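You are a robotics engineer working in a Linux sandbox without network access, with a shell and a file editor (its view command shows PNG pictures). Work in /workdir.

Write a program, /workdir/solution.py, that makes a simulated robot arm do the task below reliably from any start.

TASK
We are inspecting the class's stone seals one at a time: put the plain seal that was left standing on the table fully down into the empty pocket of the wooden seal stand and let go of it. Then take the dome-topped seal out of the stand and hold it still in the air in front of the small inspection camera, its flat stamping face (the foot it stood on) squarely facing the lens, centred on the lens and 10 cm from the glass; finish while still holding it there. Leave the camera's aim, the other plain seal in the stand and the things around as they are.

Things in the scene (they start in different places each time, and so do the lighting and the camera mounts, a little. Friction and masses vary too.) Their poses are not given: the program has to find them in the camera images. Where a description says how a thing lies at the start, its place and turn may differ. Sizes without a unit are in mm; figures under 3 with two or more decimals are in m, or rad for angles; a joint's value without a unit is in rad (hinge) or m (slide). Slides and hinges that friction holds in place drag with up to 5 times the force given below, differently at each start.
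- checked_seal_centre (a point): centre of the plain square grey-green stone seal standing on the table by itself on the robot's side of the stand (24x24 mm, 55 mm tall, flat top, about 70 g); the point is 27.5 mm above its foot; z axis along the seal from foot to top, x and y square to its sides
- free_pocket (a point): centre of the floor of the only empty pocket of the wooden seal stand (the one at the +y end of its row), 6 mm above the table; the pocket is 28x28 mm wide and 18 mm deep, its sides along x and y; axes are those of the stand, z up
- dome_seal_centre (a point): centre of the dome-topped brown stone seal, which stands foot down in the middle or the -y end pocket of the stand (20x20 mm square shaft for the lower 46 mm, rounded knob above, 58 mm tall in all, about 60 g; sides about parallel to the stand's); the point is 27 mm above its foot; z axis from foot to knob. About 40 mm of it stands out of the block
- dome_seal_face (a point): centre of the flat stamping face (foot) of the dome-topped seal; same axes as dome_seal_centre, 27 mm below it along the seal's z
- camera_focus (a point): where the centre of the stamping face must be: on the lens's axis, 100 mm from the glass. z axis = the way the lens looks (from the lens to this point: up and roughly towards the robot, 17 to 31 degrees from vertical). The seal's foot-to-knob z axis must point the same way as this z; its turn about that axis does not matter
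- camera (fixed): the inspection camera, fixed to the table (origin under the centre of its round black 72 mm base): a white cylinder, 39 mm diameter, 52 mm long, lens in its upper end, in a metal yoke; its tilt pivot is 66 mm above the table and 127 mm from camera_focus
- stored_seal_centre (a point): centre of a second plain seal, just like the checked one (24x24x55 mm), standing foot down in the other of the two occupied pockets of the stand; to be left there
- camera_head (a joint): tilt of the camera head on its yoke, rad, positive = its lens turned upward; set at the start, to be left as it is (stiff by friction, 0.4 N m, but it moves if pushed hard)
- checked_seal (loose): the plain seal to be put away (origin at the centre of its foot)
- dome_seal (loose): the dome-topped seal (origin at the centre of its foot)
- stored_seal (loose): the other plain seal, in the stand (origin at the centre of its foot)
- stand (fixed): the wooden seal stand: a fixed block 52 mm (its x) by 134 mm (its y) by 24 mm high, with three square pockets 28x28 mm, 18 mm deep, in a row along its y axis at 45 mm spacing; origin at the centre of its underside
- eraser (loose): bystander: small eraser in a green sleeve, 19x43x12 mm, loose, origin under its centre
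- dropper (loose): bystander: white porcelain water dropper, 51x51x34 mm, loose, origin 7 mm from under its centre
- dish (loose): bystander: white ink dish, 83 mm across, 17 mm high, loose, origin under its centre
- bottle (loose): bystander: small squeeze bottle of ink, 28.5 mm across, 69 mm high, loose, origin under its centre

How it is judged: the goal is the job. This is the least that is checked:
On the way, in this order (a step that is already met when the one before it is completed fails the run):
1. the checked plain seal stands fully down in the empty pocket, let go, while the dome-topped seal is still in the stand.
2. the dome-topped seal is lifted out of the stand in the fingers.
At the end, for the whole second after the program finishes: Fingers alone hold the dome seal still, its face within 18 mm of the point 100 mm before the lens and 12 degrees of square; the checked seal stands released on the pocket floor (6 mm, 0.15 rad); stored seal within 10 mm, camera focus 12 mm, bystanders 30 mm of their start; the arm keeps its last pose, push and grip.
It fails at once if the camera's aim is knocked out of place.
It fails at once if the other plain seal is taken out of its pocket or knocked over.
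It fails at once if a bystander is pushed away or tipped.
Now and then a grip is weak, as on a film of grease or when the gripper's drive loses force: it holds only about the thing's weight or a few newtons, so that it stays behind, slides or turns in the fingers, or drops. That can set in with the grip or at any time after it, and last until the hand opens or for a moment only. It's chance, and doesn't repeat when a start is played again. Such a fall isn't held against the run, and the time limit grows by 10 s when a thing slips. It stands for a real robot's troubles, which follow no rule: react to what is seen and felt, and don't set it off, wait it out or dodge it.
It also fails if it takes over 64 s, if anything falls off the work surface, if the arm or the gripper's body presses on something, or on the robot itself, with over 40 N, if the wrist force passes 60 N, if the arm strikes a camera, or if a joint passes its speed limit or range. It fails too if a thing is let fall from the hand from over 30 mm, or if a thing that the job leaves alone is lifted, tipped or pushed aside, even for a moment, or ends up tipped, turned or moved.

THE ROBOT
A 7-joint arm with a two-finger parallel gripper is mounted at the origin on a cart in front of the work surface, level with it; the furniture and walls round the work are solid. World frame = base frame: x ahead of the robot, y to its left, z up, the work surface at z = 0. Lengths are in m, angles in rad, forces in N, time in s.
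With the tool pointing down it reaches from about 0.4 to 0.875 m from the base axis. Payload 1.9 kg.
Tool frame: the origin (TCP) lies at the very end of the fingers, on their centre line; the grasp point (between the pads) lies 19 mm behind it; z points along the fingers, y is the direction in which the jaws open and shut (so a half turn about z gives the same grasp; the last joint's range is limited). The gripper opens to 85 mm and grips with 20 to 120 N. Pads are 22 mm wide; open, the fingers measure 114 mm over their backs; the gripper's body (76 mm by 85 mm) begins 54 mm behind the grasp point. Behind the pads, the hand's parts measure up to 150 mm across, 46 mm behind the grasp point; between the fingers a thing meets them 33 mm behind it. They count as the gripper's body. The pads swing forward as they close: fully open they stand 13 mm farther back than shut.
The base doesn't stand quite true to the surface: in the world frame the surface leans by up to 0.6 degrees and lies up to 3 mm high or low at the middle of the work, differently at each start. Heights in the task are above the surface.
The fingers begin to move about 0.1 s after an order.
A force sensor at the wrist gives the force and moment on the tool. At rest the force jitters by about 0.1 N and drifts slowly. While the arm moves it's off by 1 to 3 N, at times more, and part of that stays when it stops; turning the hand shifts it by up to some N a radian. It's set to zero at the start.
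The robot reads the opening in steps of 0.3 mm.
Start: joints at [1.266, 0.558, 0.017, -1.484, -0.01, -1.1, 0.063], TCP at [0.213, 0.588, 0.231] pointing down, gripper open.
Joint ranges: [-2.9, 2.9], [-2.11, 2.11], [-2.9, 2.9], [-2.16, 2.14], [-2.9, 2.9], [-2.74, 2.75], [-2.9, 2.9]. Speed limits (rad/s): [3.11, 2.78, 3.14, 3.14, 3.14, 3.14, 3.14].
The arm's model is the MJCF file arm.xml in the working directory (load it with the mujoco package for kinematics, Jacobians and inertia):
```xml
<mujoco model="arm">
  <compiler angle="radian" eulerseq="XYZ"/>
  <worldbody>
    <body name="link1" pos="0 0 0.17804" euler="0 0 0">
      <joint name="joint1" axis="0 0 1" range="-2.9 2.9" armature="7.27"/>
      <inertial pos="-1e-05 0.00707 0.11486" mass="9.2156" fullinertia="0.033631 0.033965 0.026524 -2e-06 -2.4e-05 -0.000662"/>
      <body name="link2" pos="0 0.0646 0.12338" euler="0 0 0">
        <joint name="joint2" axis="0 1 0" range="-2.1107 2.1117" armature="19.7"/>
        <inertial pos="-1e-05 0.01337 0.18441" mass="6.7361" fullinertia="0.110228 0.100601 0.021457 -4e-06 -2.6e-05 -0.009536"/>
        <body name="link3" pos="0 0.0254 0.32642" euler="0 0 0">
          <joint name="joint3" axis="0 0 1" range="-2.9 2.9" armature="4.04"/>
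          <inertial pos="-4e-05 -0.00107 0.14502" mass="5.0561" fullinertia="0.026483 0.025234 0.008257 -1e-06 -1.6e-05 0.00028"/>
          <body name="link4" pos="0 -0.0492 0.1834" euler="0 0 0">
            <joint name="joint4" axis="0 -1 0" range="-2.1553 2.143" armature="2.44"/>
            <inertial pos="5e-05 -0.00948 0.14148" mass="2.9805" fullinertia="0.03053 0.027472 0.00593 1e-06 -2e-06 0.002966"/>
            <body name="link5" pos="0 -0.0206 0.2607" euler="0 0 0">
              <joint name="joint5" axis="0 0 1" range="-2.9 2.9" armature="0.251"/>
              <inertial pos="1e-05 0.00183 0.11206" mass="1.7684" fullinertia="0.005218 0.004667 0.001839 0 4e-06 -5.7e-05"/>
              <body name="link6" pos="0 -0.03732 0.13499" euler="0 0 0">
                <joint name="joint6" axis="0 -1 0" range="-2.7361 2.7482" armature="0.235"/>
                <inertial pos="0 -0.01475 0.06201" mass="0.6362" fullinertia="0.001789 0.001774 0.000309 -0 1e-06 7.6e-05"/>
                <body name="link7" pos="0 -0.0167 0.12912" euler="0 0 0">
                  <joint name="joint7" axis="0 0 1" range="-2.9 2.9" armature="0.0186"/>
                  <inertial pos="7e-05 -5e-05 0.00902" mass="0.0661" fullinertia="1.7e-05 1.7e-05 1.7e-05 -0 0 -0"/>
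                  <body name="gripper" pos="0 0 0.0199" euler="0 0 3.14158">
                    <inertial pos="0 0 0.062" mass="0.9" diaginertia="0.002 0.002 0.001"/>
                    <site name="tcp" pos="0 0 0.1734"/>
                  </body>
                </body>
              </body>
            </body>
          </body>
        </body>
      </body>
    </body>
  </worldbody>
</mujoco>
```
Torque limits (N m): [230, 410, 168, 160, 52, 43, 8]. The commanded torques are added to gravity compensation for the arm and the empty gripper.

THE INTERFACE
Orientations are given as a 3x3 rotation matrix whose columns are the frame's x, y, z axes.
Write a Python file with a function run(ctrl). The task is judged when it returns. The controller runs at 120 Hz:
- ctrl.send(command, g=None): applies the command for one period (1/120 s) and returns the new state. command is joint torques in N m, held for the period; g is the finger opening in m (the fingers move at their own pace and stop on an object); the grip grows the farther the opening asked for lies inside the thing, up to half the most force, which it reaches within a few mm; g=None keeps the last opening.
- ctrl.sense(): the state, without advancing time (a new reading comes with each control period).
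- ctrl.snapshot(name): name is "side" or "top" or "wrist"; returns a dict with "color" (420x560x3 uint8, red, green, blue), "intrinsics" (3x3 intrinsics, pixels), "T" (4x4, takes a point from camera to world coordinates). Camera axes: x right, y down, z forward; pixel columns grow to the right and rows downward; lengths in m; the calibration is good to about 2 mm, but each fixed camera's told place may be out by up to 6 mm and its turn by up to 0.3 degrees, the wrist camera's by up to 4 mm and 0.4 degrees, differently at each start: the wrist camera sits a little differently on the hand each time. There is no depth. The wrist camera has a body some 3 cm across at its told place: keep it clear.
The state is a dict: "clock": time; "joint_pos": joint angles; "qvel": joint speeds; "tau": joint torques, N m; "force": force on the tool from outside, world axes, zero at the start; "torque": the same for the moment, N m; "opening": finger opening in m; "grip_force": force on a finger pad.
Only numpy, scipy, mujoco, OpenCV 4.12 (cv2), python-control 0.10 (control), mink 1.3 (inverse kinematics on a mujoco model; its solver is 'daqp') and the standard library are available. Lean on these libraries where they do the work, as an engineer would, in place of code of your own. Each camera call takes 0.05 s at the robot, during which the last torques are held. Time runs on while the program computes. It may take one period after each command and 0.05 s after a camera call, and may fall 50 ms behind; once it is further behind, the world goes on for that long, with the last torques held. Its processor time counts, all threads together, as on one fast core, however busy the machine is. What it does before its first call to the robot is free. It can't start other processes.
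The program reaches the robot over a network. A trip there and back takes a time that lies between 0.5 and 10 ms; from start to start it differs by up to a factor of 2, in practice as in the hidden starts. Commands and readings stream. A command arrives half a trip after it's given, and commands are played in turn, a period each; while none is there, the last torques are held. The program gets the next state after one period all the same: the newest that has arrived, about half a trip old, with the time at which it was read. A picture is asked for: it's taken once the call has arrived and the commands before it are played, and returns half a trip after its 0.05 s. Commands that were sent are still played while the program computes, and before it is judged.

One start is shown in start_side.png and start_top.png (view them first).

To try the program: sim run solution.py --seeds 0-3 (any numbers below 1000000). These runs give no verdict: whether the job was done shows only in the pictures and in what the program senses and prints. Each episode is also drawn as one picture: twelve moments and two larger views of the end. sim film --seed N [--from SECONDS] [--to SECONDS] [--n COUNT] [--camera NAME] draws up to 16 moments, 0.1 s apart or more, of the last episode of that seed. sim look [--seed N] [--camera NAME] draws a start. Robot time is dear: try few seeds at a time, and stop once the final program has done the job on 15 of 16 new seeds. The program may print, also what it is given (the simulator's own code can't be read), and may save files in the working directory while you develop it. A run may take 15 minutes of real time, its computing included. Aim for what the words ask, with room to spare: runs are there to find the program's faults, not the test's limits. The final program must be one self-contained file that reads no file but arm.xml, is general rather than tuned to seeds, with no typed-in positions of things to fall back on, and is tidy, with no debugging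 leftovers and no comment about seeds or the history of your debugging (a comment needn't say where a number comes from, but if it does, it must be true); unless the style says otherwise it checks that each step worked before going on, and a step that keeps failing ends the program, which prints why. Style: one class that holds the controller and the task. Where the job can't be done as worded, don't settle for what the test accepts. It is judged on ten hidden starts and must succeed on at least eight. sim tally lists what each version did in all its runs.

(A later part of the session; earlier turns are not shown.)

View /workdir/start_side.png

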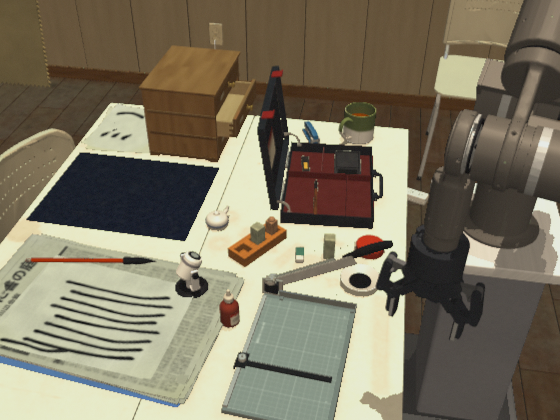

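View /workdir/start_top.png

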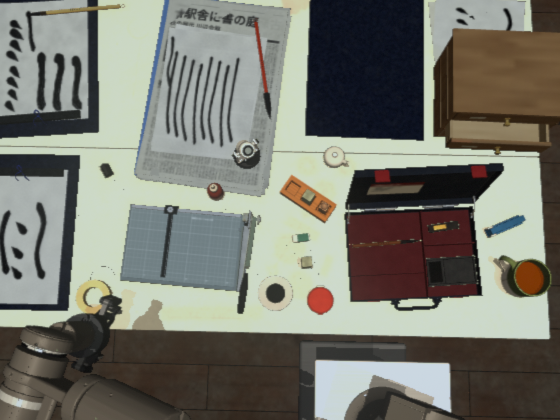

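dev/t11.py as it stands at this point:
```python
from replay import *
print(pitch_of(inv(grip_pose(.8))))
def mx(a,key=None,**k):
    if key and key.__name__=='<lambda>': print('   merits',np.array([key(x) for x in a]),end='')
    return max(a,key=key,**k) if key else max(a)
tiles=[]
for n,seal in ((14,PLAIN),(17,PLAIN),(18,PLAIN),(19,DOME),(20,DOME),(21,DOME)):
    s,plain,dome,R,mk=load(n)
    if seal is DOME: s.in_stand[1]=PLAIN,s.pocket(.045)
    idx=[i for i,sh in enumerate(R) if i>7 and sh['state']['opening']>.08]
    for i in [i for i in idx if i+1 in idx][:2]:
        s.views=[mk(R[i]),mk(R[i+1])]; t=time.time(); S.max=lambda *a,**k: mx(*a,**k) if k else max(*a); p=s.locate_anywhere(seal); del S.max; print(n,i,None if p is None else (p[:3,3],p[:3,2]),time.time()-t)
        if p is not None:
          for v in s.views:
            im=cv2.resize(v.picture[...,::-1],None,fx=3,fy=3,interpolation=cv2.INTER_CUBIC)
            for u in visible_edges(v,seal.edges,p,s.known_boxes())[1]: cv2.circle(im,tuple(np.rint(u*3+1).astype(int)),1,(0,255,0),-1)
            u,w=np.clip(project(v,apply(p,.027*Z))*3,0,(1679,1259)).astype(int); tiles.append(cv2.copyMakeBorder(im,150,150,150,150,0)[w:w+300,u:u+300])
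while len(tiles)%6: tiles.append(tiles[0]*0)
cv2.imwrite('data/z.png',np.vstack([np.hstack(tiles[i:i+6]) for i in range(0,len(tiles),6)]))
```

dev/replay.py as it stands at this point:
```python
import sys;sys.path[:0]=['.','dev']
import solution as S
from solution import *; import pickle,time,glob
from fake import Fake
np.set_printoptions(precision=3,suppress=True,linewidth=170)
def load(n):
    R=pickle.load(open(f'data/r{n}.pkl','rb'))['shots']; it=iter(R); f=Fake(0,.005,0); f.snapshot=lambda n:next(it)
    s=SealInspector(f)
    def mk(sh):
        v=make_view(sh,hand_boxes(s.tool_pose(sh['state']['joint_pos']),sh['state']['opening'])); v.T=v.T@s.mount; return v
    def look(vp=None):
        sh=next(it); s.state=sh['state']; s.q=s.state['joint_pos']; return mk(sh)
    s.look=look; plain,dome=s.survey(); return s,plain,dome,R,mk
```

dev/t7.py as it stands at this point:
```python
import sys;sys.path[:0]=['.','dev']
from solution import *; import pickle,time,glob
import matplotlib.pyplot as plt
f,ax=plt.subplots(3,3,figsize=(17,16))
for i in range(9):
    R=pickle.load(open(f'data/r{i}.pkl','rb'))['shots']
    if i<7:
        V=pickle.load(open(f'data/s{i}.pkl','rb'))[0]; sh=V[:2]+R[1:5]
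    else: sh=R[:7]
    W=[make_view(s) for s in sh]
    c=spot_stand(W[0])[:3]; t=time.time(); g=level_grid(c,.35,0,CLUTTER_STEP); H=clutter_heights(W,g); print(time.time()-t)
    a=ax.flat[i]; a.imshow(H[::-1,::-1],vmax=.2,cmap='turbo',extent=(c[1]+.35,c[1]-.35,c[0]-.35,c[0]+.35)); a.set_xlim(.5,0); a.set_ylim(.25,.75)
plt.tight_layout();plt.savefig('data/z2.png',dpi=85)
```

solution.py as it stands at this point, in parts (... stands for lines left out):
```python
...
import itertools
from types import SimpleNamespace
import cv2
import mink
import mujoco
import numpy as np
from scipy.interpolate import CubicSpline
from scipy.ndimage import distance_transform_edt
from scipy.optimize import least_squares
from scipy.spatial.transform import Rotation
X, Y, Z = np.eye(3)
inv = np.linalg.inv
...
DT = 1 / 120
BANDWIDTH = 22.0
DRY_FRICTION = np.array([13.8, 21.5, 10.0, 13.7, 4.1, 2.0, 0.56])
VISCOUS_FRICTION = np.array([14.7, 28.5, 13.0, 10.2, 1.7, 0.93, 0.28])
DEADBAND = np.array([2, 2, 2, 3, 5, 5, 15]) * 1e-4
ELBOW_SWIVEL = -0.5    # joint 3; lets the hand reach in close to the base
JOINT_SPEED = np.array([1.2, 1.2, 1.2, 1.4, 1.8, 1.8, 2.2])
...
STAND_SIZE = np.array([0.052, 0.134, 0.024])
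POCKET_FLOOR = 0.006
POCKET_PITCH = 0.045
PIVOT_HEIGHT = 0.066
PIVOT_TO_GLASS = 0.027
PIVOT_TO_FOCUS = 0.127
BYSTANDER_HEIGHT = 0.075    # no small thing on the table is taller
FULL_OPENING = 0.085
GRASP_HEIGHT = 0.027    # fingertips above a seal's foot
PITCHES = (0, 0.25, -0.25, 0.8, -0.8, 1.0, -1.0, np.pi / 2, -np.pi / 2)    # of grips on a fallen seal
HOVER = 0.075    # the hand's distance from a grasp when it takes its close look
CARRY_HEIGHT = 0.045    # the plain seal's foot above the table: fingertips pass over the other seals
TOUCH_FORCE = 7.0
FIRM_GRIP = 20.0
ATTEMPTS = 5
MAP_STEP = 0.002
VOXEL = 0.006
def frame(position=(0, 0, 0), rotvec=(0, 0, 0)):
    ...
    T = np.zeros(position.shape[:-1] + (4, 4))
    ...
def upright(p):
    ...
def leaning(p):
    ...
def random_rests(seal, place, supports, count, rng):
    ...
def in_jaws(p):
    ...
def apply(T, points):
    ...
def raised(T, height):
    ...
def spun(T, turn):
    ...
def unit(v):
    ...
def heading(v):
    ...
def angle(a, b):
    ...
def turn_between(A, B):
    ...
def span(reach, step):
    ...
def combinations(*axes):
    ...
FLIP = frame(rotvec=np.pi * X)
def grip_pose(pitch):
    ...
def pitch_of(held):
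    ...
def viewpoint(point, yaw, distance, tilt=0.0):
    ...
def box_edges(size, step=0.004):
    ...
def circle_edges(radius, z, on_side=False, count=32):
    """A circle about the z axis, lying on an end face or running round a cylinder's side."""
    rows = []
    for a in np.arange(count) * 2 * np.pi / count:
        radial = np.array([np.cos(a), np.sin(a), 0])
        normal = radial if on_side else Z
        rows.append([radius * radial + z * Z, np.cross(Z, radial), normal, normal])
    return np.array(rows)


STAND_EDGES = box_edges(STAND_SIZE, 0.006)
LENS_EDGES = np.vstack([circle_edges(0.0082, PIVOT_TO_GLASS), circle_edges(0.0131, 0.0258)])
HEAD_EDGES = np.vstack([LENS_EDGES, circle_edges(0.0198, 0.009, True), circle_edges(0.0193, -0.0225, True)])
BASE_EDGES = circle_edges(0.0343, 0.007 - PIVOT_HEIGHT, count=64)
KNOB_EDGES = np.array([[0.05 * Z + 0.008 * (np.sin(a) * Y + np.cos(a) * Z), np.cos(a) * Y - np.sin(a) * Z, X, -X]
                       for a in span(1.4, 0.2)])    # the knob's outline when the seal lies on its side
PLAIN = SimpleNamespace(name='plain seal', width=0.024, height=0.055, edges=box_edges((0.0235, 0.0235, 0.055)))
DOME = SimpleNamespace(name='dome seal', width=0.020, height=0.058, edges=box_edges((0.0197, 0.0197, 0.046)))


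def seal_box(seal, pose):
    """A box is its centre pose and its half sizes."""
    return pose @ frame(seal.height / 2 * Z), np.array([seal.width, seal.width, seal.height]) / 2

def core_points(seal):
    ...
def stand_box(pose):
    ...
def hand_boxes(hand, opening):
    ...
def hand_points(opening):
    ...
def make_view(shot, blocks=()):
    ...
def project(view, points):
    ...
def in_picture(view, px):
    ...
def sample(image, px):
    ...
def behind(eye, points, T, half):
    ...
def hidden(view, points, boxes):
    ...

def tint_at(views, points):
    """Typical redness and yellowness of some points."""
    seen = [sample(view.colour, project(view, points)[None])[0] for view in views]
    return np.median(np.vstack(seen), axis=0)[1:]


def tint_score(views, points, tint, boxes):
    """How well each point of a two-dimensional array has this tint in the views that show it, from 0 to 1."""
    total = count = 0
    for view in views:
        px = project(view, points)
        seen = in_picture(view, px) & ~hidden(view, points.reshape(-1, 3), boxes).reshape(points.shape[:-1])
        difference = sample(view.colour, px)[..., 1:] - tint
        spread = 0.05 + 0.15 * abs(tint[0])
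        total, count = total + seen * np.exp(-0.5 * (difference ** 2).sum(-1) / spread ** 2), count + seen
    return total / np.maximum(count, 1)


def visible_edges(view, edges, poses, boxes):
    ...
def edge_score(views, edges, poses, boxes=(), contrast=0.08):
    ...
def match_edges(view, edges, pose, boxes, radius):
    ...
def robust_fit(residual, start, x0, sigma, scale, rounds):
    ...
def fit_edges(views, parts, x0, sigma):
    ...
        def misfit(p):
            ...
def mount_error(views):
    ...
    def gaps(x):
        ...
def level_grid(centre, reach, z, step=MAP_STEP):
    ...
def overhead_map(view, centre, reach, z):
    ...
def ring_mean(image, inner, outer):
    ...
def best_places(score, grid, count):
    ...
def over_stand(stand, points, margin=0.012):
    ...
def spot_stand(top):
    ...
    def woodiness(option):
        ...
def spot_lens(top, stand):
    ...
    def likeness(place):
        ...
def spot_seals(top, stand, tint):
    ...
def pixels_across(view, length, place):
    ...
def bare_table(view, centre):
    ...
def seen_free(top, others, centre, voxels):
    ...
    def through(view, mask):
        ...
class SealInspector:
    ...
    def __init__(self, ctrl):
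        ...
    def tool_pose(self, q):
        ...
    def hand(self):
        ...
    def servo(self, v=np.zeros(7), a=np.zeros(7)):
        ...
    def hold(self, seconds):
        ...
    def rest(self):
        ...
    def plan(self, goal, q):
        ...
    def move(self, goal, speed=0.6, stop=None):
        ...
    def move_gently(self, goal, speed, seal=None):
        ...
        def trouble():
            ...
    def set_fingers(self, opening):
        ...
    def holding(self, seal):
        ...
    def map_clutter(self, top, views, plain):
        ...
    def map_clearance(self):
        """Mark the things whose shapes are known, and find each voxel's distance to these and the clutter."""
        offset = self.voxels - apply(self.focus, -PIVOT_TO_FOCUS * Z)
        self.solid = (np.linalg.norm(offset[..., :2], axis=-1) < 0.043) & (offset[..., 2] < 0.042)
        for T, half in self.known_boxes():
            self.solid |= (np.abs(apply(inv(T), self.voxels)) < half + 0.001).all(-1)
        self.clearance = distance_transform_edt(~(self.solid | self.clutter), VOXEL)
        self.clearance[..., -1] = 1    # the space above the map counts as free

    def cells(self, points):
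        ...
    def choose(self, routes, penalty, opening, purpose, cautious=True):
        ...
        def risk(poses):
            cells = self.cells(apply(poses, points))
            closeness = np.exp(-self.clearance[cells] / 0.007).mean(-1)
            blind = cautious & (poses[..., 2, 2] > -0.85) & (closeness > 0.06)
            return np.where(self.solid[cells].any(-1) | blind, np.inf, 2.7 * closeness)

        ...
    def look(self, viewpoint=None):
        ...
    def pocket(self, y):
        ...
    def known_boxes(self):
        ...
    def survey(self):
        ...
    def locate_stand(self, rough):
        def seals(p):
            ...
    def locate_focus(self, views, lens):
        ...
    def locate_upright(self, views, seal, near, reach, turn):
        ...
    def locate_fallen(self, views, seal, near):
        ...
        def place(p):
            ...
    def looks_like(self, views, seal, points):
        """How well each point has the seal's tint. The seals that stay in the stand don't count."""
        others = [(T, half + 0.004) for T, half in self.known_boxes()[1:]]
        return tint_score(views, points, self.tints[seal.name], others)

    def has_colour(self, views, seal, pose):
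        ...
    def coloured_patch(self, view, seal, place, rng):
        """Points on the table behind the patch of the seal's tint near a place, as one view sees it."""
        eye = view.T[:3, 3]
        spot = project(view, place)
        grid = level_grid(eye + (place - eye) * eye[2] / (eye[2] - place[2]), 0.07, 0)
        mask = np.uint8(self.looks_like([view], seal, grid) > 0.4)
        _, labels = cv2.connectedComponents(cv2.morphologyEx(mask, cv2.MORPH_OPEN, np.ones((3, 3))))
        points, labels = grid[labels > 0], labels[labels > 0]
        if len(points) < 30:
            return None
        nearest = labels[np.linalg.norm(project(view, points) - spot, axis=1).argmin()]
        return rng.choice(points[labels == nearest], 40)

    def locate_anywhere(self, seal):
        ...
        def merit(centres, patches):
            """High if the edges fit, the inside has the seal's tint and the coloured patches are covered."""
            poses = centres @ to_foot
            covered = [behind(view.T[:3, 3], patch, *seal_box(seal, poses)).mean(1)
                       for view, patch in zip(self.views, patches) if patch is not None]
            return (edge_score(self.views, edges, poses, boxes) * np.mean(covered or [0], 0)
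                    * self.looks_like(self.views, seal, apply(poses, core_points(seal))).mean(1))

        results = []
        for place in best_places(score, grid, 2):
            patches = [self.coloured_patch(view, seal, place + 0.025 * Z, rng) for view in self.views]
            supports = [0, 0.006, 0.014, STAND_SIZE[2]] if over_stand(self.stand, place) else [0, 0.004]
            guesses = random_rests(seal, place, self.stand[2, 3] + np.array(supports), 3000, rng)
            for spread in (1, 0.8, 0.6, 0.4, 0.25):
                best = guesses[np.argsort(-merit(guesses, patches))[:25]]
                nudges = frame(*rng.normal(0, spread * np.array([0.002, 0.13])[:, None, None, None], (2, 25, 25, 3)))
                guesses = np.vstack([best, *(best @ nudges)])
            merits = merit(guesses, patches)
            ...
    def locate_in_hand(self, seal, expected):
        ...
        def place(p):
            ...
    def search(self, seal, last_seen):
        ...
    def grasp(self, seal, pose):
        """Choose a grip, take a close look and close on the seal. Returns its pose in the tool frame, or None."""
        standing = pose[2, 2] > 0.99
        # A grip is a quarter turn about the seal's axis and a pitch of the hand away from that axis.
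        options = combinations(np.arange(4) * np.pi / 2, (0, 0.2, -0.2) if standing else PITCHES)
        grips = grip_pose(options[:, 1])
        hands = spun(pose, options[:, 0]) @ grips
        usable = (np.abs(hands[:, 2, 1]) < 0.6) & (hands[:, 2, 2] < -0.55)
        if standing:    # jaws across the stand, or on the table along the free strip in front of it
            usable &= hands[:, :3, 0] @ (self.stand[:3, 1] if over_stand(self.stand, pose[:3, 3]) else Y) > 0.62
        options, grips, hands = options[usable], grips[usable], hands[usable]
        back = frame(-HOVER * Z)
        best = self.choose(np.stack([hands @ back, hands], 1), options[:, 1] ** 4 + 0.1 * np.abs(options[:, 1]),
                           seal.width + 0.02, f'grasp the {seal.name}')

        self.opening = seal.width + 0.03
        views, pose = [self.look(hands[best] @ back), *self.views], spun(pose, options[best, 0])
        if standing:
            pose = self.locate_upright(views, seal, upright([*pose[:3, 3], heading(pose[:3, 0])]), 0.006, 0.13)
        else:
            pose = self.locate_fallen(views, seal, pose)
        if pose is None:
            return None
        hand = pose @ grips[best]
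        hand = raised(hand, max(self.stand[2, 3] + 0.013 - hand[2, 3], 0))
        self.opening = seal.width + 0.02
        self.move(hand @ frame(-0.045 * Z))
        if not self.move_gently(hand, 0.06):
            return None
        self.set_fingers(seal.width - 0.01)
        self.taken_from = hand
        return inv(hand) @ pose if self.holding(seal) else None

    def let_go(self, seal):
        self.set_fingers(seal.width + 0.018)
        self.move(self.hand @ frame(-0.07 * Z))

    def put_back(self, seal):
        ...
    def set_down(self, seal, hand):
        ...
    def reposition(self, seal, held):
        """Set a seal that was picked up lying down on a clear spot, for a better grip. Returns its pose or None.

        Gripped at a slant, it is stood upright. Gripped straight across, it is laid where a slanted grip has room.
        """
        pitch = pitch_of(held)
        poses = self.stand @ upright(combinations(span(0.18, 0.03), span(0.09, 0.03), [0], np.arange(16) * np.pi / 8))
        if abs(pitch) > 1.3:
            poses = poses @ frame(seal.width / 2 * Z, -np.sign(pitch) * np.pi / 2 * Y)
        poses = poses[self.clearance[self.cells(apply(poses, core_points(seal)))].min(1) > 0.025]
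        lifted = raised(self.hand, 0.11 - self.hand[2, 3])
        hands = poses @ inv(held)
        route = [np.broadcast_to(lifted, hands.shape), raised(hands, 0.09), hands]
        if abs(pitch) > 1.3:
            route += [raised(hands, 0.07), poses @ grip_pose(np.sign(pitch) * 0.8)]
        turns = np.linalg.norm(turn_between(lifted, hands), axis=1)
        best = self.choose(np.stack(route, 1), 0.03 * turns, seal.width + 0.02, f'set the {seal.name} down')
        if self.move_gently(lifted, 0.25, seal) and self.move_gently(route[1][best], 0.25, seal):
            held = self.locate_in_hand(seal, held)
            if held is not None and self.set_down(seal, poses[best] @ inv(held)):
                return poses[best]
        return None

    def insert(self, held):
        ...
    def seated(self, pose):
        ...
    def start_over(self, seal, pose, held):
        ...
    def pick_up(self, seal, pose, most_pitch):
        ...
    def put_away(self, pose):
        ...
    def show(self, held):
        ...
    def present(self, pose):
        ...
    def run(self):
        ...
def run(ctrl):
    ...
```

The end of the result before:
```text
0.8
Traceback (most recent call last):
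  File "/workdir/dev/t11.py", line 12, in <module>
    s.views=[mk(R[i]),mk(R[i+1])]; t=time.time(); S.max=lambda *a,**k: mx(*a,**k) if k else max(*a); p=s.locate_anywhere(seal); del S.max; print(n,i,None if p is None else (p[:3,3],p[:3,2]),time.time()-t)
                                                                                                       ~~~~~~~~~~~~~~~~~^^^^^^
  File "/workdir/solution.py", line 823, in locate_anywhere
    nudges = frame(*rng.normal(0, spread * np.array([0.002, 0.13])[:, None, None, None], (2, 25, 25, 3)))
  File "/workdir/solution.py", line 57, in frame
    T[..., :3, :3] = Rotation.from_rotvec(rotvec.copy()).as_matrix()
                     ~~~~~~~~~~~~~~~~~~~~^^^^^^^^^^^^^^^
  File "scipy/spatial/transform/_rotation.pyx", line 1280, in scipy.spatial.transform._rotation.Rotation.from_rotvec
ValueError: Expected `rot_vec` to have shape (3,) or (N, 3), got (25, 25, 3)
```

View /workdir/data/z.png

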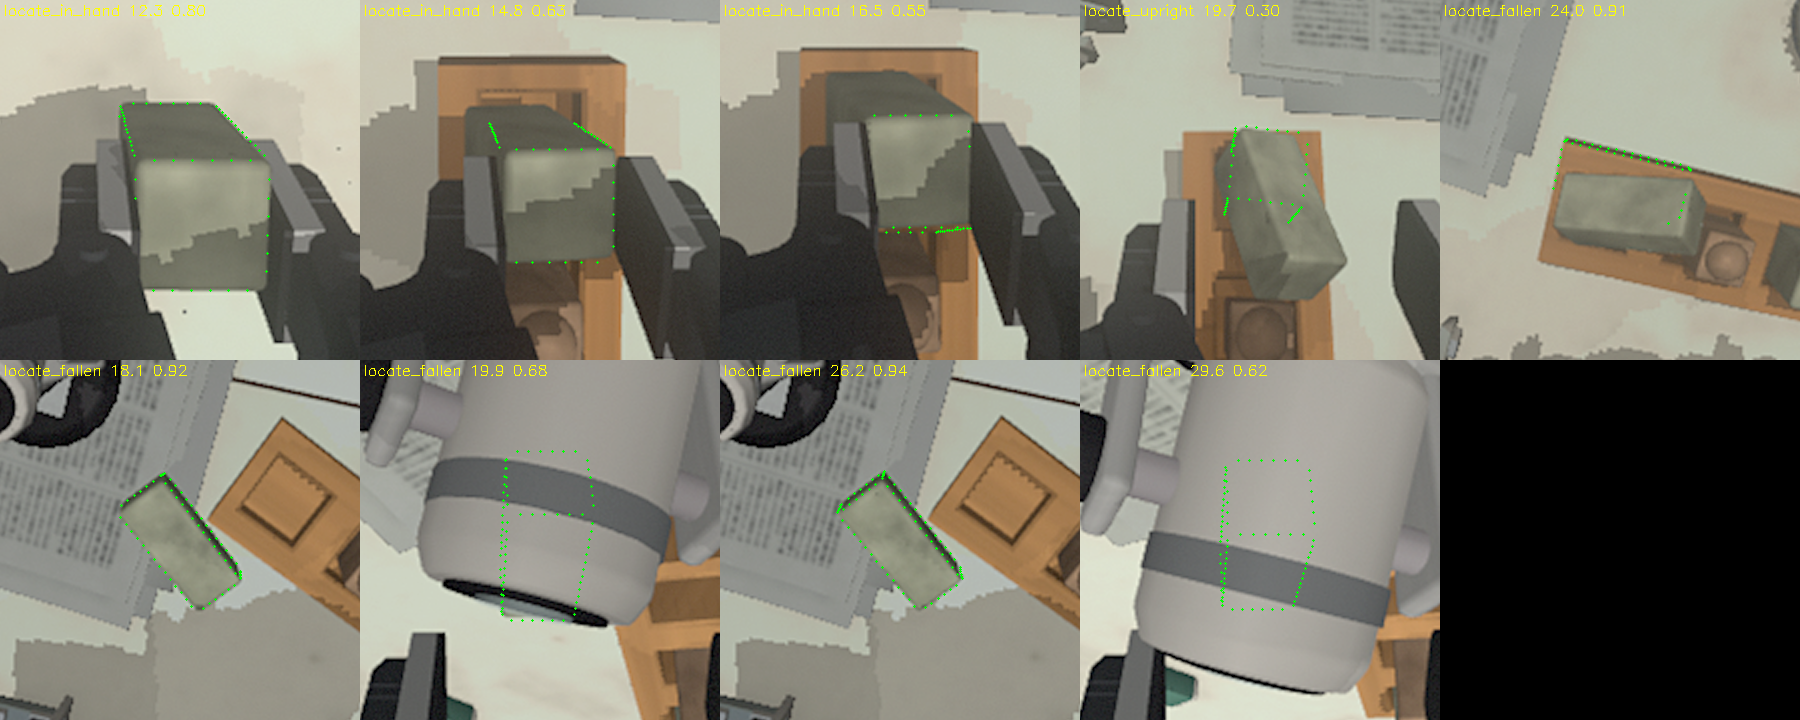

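```bash
cd /workdir; python - <<'E'
s=open('solution.py').read()
a=s.index("                nudges = frame("); b=s.index("            merits = merit(")
s=s[:a]+"""                nudges = frame(rng.normal(0, 0.002 * spread, (625, 3)), rng.normal(0, 0.13 * spread, (625, 3)))
                guesses = np.vstack([best, np.repeat(best, 25, 0) @ nudges])
"""+s[b:]
open('solution.py','w').write(s)
E
python dev/t11.py
```

View /workdir/data/z.png

```text
0.8
   merits [0.126 0.121]14 8 None 1.0212562084197998
   merits [0.889 0.068]17 9 (array([0.571, 0.261, 0.016]), array([0.673, 0.74 , 0.016])) 1.0530319213867188
   merits [0.829 0.23 ]17 12 (array([0.607, 0.301, 0.017]), array([-0.677, -0.733, -0.065])) 0.8567752838134766
   merits [0.884 0.048]18 12 (array([0.558, 0.212, 0.049]), array([-0.197,  0.885, -0.423])) 1.0967659950256348
   merits [0.911 0.   ]19 14 (array([0.652, 0.256, 0.011]), array([ 0.909, -0.412, -0.054])) 1.0983612537384033
   merits [0.925 0.642]20 15 (array([0.594, 0.298, 0.012]), array([-0.245, -0.964, -0.106])) 0.9804551601409912
   merits [0.727 0.   ]21 12 (array([0.506, 0.15 , 0.012]), array([-0.461, -0.314,  0.83 ])) 0.9589533805847168
   merits [0.719 0.   ]21 15 (array([0.507, 0.15 , 0.012]), array([-0.467, -0.327,  0.822])) 1.0084013938903809
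```

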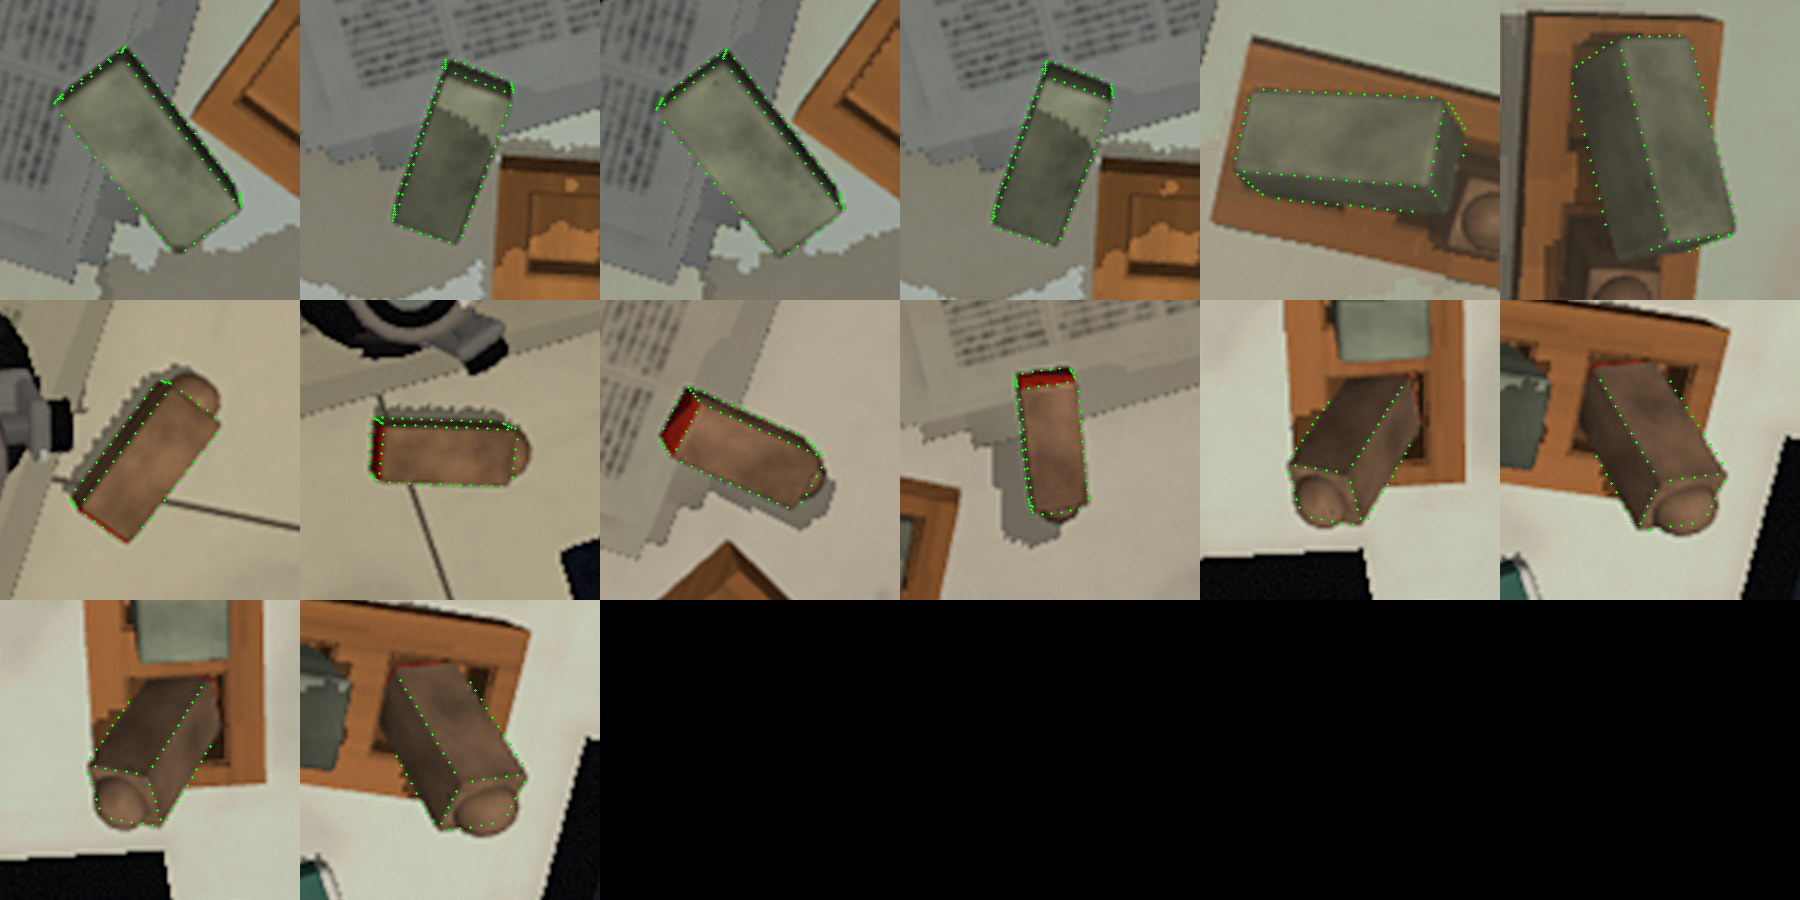

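```bash
cd /workdir; cat > dev/t12.py <<'E'
from replay import *
import matplotlib.pyplot as plt
f,ax=plt.subplots(4,4,figsize=(18,15))
for r,(n,i) in enumerate(((14,8),(14,9),(11,6),(15,6))):
    s,plain,dome,R,mk=load(n); print(s.tints)
    v=mk(R[i]); g=level_grid(plain[:3,3],.12,0); ax[r,0].imshow(v.picture); ax[r,1].imshow(s.looks_like([v],PLAIN,g)[::-1,::-1],vmin=0,vmax=1)
    c=sample(v.colour,project(v,g))[::-1,::-1]; t=s.tints[PLAIN.name]
    ax[r,2].imshow(c[...,1]-t[0],vmin=-.15,vmax=.15,cmap='bwr'); ax[r,3].imshow(c[...,2]-t[1],vmin=-.15,vmax=.15,cmap='bwr')
plt.tight_layout();plt.savefig('data/z2.png',dpi=75)
E
python dev/t12.py
```

View /workdir/data/z2.png

```text
{'plain seal': array([0.038, 0.272], dtype=float32), 'dome seal': array([0.319, 0.494], dtype=float32)}
{'plain seal': array([0.038, 0.272], dtype=float32), 'dome seal': array([0.319, 0.494], dtype=float32)}
{'plain seal': array([-0.005,  0.202], dtype=float32), 'dome seal': array([0.271, 0.43 ], dtype=float32)}
{'plain seal': array([0.006, 0.201], dtype=float32), 'dome seal': array([0.289, 0.43 ], dtype=float32)}
```

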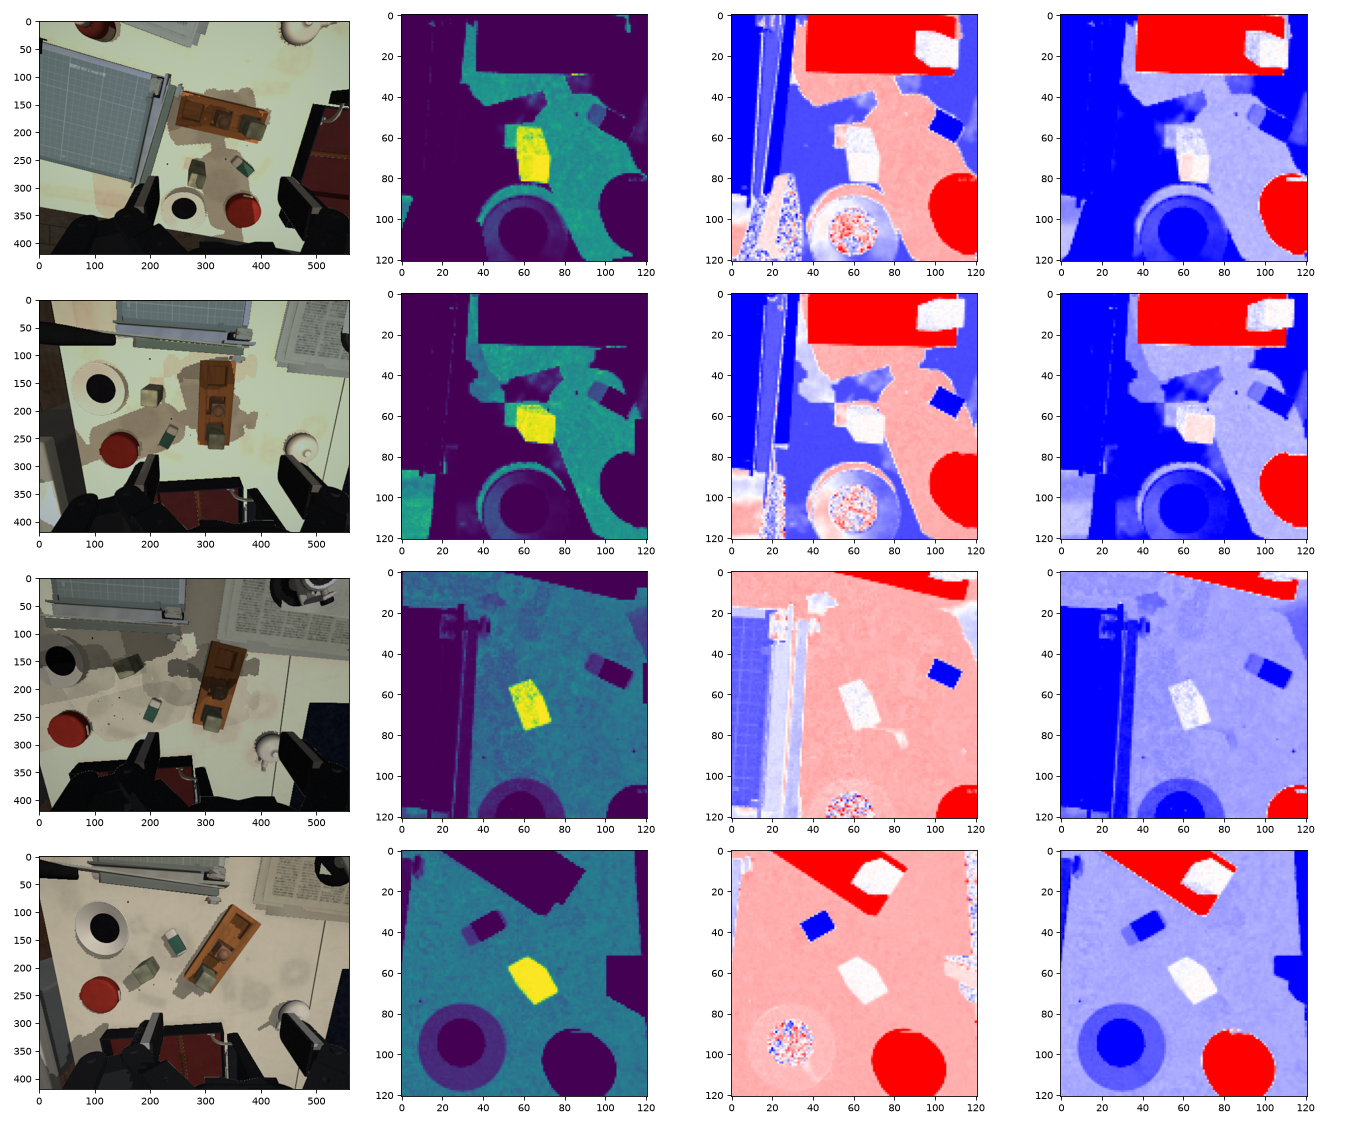

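```bash
cd /workdir; python - <<'E'
s=open('solution.py').read()
def rep(a,b):
    global s
    assert a in s,a
    s=s.replace(a,b)
rep("        mask = np.uint8(self.looks_like([view], seal, grid) > 0.4)\n","        likeness = cv2.blur(self.looks_like([view], seal, grid), (3, 3))\n        mask = np.uint8(likeness > max(0.75 * likeness.max(), 0.4))\n")
rep("def tint_score(views, points, tint, boxes):","def tint_score(views, points, tint, spread, boxes):")
rep("        spread = 0.05 + 0.15 * abs(tint[0])\n","")
rep("self.tints[seal.name], others)","self.tints[seal.name], seal.tint_spread, others)")
rep("height=0.055, edges","height=0.055, tint_spread=0.05,\n                        edges"); rep("height=0.058, edges","height=0.058, tint_spread=0.09,\n                       edges")
open('solution.py','w').write(s)
E
python dev/t11.py
cat > dev/t9.py <<'E'
from replay import *
class Stop(Exception): pass
for n in (14,17,19):
  s,plain,dome,R,mk=load(n); q0=s.q.copy(); ch=SealInspector.choose
  def go(g,*a): s.q=s.plan(g,s.q)[-1]; s.state=dict(s.state,joint_pos=s.q); return True
  def choose(routes,pen,op,purpose,**k):
    t=time.time(); b=ch(s,routes,pen,op,purpose,**k); r=routes[b][:3]; ef=0
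    for g in r: l=s.plan(g,s.q); ef+=len(l)*np.abs(np.diff(l,axis=0)).max(); go(g)
    h=r[-1]; print(f' [{purpose[:4]} {(h[:2,3]*100).round()} t{np.degrees(angle(h[:3,2],-Z)):.0f} e{ef:.0f} {time.time()-t:.1f}s]',end=''); raise Stop(h)
  s.choose=choose; s.move_gently=go
  for seal in (PLAIN,DOME):
    for yaw in np.arange(6)*np.pi/3:
        c=apply(s.stand,np.array([-.065,.04,0])) if seal is PLAIN else s.focus[:3,3]-[0,.03,0]
        pose=upright([*c[:2],seal.width/2,yaw])@frame(rotvec=np.pi/2*Y)@frame(-.027*Z); s.q=q0.copy(); print('\n',seal.name[:4],int(np.degrees(yaw)),end='')
        try:
          for it in range(3):
            try: s.grasp(seal,pose)
            except Stop as e: h=e.args[0]
            k=min(range(4),key=lambda k:np.linalg.norm((inv(h)@spun(pose,k*np.pi/2))[:3,1]+Y)); held=inv(h)@spun(pose,k*np.pi/2); p=abs(pitch_of(held))
            if seal is PLAIN and p<.3: print(' OK',end=''); break
            try: s.show(held) if seal is DOME and p<1.1 else s.reposition(seal,held)
            except Stop as e: pose=e.args[0]@held
            if seal is DOME and p<1.1: print(' OK',end=''); break
            go(s.hand@frame(-.07*Z))
        except RuntimeError as e: print('  FAIL',e,end='')
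E
python dev/t9.py
```

```text
0.8
   merits [0.825 0.117]14 8 (array([ 0.354,  0.25 , -0.   ]), array([0.022, 0.005, 1.   ])) 1.2218270301818848
   merits [0.91  0.004]17 9 (array([0.571, 0.261, 0.017]), array([ 0.666,  0.745, -0.037])) 0.9931888580322266
   merits [0.903 0.   ]17 12 (array([0.607, 0.301, 0.017]), array([-0.679, -0.73 , -0.079])) 0.8841249942779541
   merits [0.875 0.104]18 12 (array([0.558, 0.212, 0.049]), array([-0.198,  0.888, -0.416])) 1.0397958755493164
   merits [0.913 0.   ]19 14 (array([0.652, 0.256, 0.011]), array([ 0.91 , -0.412, -0.05 ])) 1.0173277854919434
   merits [0.933 0.703]20 15 (array([0.595, 0.298, 0.012]), array([-0.241, -0.965, -0.102])) 0.9540529251098633
   merits [0.718 0.   ]21 12 (array([0.507, 0.151, 0.013]), array([-0.475, -0.34 ,  0.812])) 1.1840126514434814
   merits [0.731 0.   ]21 15 (array([0.506, 0.15 , 0.012]), array([-0.465, -0.321,  0.825])) 0.9829983711242676

 plai 0 [gras [39. 27.] t0 e2 0.0s]  FAIL the arm has no way to set the plain seal down
 plai 59  FAIL the arm has no way to grasp the plain seal
 plai 119  FAIL the arm has no way to grasp the plain seal
 plai 180 [gras [39. 27.] t0 e2 0.0s]  FAIL the arm has no way to set the plain seal down
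 plai 239  FAIL the arm has no way to grasp the plain seal
 plai 300  FAIL the arm has no way to grasp the plain seal
 dome 0  FAIL the arm has no way to grasp the dome seal
 dome 59  FAIL the arm has no way to grasp the dome seal
 dome 119  FAIL the arm has no way to grasp the dome seal
 dome 180  FAIL the arm has no way to grasp the dome seal
 dome 239  FAIL the arm has no way to grasp the dome seal
 dome 300  FAIL the arm has no way to grasp the dome seal
 plai 0 [gras [56. 26.] t0 e2 0.0s]  FAIL the arm has no way to set the plain seal down
 plai 59  FAIL the arm has no way to grasp the plain seal
 plai 119 [gras [56. 26.] t0 e3 0.0s]  FAIL the arm has no way to set the plain seal down
 plai 180 [gras [56. 26.] t0 e2 0.0s]  FAIL the arm has no way to set the plain seal down
 plai 239  FAIL the arm has no way to grasp the plain seal
 plai 300 [gras [56. 26.] t0 e3 0.0s] [set  [52. 23.] t0 e4 0.1s] [gras [52. 23.] t33 e2 0.1s]  FAIL the arm has no way to set the plain seal down
 dome 0  FAIL the arm has no way to grasp the dome seal
 dome 59  FAIL the arm has no way to grasp the dome seal
 dome 119  FAIL the arm has no way to grasp the dome seal
 dome 180  FAIL the arm has no way to grasp the dome seal
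 dome 239  FAIL the arm has no way to grasp the dome seal
 dome 300  FAIL the arm has no way to grasp the dome seal
 plai 0 [gras [47. 28.] t0 e2 0.0s] [set  [37. 20.] t0 e1 0.1s] [gras [37. 20.] t44 e1 0.1s] [set  [62. 24.] t46 e3 0.4s]  FAIL the arm has no way to grasp the plain seal
 plai 59  FAIL the arm has no way to grasp the plain seal
 plai 119 [gras [47. 28.] t0 e3 0.0s] [set  [36. 23.] t0 e3 0.2s] [gras [36. 23.] t44 e1 0.1s] [set  [40. 23.] t46 e4 0.2s] [gras [40. 23.] t11 e3 0.1s] OK
 plai 180 [gras [47. 28.] t0 e2 0.0s] [set  [36. 23.] t0 e4 0.2s] [gras [36. 23.] t44 e1 0.1s] [set  [40. 23.] t46 e4 0.2s] [gras [40. 23.] t11 e3 0.1s] OK
 plai 239  FAIL the arm has no way to grasp the plain seal
 plai 300 [gras [47. 28.] t0 e3 0.0s] [set  [37. 20.] t0 e2 0.1s] [gras [37. 20.] t44 e1 0.1s] [set  [62. 24.] t46 e3 0.2s]  FAIL the arm has no way to grasp the plain seal
 dome 0  FAIL the arm has no way to grasp the dome seal
 dome 59  FAIL the arm has no way to grasp the dome seal
 dome 119  FAIL the arm has no way to grasp the dome seal
 dome 180  FAIL the arm has no way to grasp the dome seal
 dome 239  FAIL the arm has no way to grasp the dome seal
 dome 300  FAIL the arm has no way to grasp the dome seal
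```

```bash
cd /workdir; python - <<'E'
s=open('solution.py').read()
def rep(a,b):
    global s
    assert a in s,a
    s=s.replace(a,b)
def cut(a,b,new):
    global s
    i=s.index(a); j=s.index(b,i); s=s[:i]+new+s[j:]
cut("        offset = self.voxels - apply(self.focus","            self.solid |=","""        head = self.focus @ frame(-PIVOT_TO_FOCUS * Z)
        yoke = upright([*head[:2, 3], 0.04, heading(head[:3, 2])])
        camera = [(head, np.array([0.026, 0.026, 0.034])), (yoke, np.array([0.018, 0.043, 0.043]))]
        self.solid = np.zeros_like(self.clutter)
        for T, half in camera + self.known_boxes():
""")
rep("""            blind = cautious & (poses[..., 2, 2] > -0.85) & (closeness > 0.06)
""","""            unseen = (self.clearance[cells] == 0) & (self.voxels[cells][..., 2] > BYSTANDER_HEIGHT)
            blind = cautious & (poses[..., 2, 2] > -0.85) & (unseen.mean(-1) > 0.02)
""")
rep("""        route = [np.broadcast_to(lifted, hands.shape), raised(hands, 0.09), hands]
        if abs(pitch) > 1.3:
            route += [raised(hands, 0.07), poses @ grip_pose(np.sign(pitch) * 0.8)]
""","""        if across:
            next_grips = poses @ grip_pose(np.sign(pitch) * 0.8)
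        else:
            quarters = np.round(np.arctan2(poses[:, 0, 0], poses[:, 1, 0]) / (np.pi / 2))
            next_grips = spun(poses, quarters * np.pi / 2) @ grip_pose(0)
        route = [np.broadcast_to(lifted, hands.shape), raised(hands, 0.09), hands,
                 hands @ frame(-0.07 * Z), next_grips @ frame(-HOVER * Z), next_grips]
""")
rep("        if abs(pitch) > 1.3:\n","        if across:\n")
rep("        pitch = pitch_of(held)\n","        pitch = pitch_of(held)\n        across = abs(pitch) > 1.15\n")
rep("(0, 0.25, -0.25, 0.8, -0.8, 1.0, -1.0, np.pi / 2, -np.pi / 2)","np.outer((0, 0.25, 0.8, 0.95, 1.3, 1.57, 1.85), (1, -1)).ravel()[1:]")
rep("options[:, 1] ** 4 + 0.1 * np.abs(options[:, 1])","np.minimum(options[:, 1] ** 4, 2) + 0.1 * np.abs(options[:, 1])")
rep("seal.width + 0.02, f'grasp","seal.width + JAW_PLAY, f'grasp"); rep("seal.width + 0.02, f'set","seal.width + JAW_PLAY, f'set")
rep("self.opening = seal.width + 0.02\n","self.opening = seal.width + JAW_PLAY\n"); rep("seal.width + 0.018","seal.width + JAW_PLAY")
rep("HOVER = ","JAW_PLAY = 0.014    # how much wider than a seal the open jaws are\nHOVER = ")
open('solution.py','w').write(s)
E
python dev/t9.py
```

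```text

 plai 0 [gras [39. 27.] t0 e2 0.1s]  FAIL the arm has no way to set the plain seal down
 plai 59  FAIL the arm has no way to grasp the plain seal
 plai 119 [gras [39. 27.] t16 e3 0.1s] [set  [60. 23.] t16 e1 0.2s] [gras [60. 23.] t44 e4 0.1s]  FAIL the arm has no way to set the plain seal down
 plai 180 [gras [39. 27.] t16 e4 0.1s]  FAIL the arm has no way to set the plain seal down
 plai 239  FAIL the arm has no way to grasp the plain seal
 plai 300 [gras [39. 27.] t16 e3 0.1s]  FAIL the arm has no way to set the plain seal down
 dome 0 [gras [62. 28.] t16 e2 0.1s]  FAIL the arm has no way to set the dome seal down
 dome 59 [gras [62. 28.] t16 e1 0.1s]  FAIL the arm has no way to set the dome seal down
 dome 119  FAIL the arm has no way to grasp the dome seal
 dome 180 [gras [62. 28.] t16 e2 0.1s]  FAIL the arm has no way to set the dome seal down
 dome 239 [gras [62. 28.] t16 e1 0.1s]  FAIL the arm has no way to set the dome seal down
 dome 300  FAIL the arm has no way to grasp the dome seal
 plai 0 [gras [56. 26.] t16 e2 0.1s]  FAIL the arm has no way to set the plain seal down
 plai 59 [gras [56. 26.] t0 e1 0.1s] [set  [51. 14.] t0 e2 0.4s] [gras [51. 14.] t44 e4 0.1s]  FAIL the arm has no way to set the plain seal down
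 plai 119 [gras [56. 26.] t16 e1 0.1s] [set  [51. 14.] t16 e1 0.4s] [gras [51. 14.] t44 e4 0.1s]  FAIL the arm has no way to set the plain seal down
 plai 180 [gras [56. 26.] t16 e2 0.1s] [set  [51. 14.] t16 e1 0.3s] [gras [51. 14.] t44 e3 0.1s]  FAIL the arm has no way to set the plain seal down
 plai 239 [gras [56. 26.] t0 e1 0.1s] [set  [51. 14.] t0 e2 0.4s] [gras [51. 14.] t44 e4 0.2s]  FAIL the arm has no way to set the plain seal down
 plai 300 [gras [56. 26.] t16 e1 0.2s] [set  [51. 14.] t16 e5 0.5s] [gras [51. 14.] t44 e3 0.2s]  FAIL the arm has no way to set the plain seal down
 dome 0  FAIL the arm has no way to grasp the dome seal
 dome 59 [gras [60. 30.] t16 e1 0.0s] [set  [51. 14.] t16 e3 0.4s] [gras [51. 14.] t44 e4 0.1s] [show [59. 32.] t19 e3 0.1s] OK
 dome 119  FAIL the arm has no way to grasp the dome seal
 dome 180  FAIL the arm has no way to grasp the dome seal
 dome 239 [gras [60. 30.] t16 e1 0.0s] [set  [51. 14.] t16 e3 0.3s] [gras [51. 14.] t44 e3 0.2s] [show [59. 32.] t68 e4 0.2s] OK
 dome 300  FAIL the arm has no way to grasp the dome seal
 plai 0 [gras [47. 28.] t16 e2 0.1s] [set  [37. 20.] t16 e1 0.6s] [gras [37. 20.] t44 e1 0.1s] [set  [62. 24.] t46 e3 1.6s] [gras [62. 24.] t0 e5 0.1s] OK
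 plai 59 [gras [47. 28.] t0 e1 0.1s] [set  [37. 20.] t0 e1 0.2s] [gras [37. 20.] t44 e1 0.1s] [set  [62. 24.] t46 e3 1.9s] [gras [62. 24.] t0 e5 0.1s] OK
 plai 119 [gras [47. 28.] t16 e3 0.1s]  FAIL the arm has no way to set the plain seal down
 plai 180 [gras [47. 28.] t16 e2 0.1s]  FAIL the arm has no way to set the plain seal down
 plai 239 [gras [47. 28.] t0 e1 0.1s]  FAIL the arm has no way to set the plain seal down
 plai 300 [gras [47. 28.] t16 e3 0.1s] [set  [37. 20.] t16 e2 0.2s] [gras [37. 20.] t44 e1 0.1s] [set  [62. 24.] t46 e3 0.6s] [gras [62. 24.] t0 e5 0.1s] OK
 dome 0  FAIL the arm has no way to grasp the dome seal
 dome 59 [gras [64. 28.] t16 e1 0.1s]  FAIL the arm has no way to set the dome seal down
 dome 119  FAIL the arm has no way to grasp the dome seal
 dome 180  FAIL the arm has no way to grasp the dome seal
 dome 239 [gras [64. 28.] t16 e1 0.0s] [set  [36. 23.] t16 e3 0.2s] [gras [36. 23.] t44 e1 0.0s] [show [63. 30.] t29 e4 0.1s] OK
 dome 300  FAIL the arm has no way to grasp the dome seal
```

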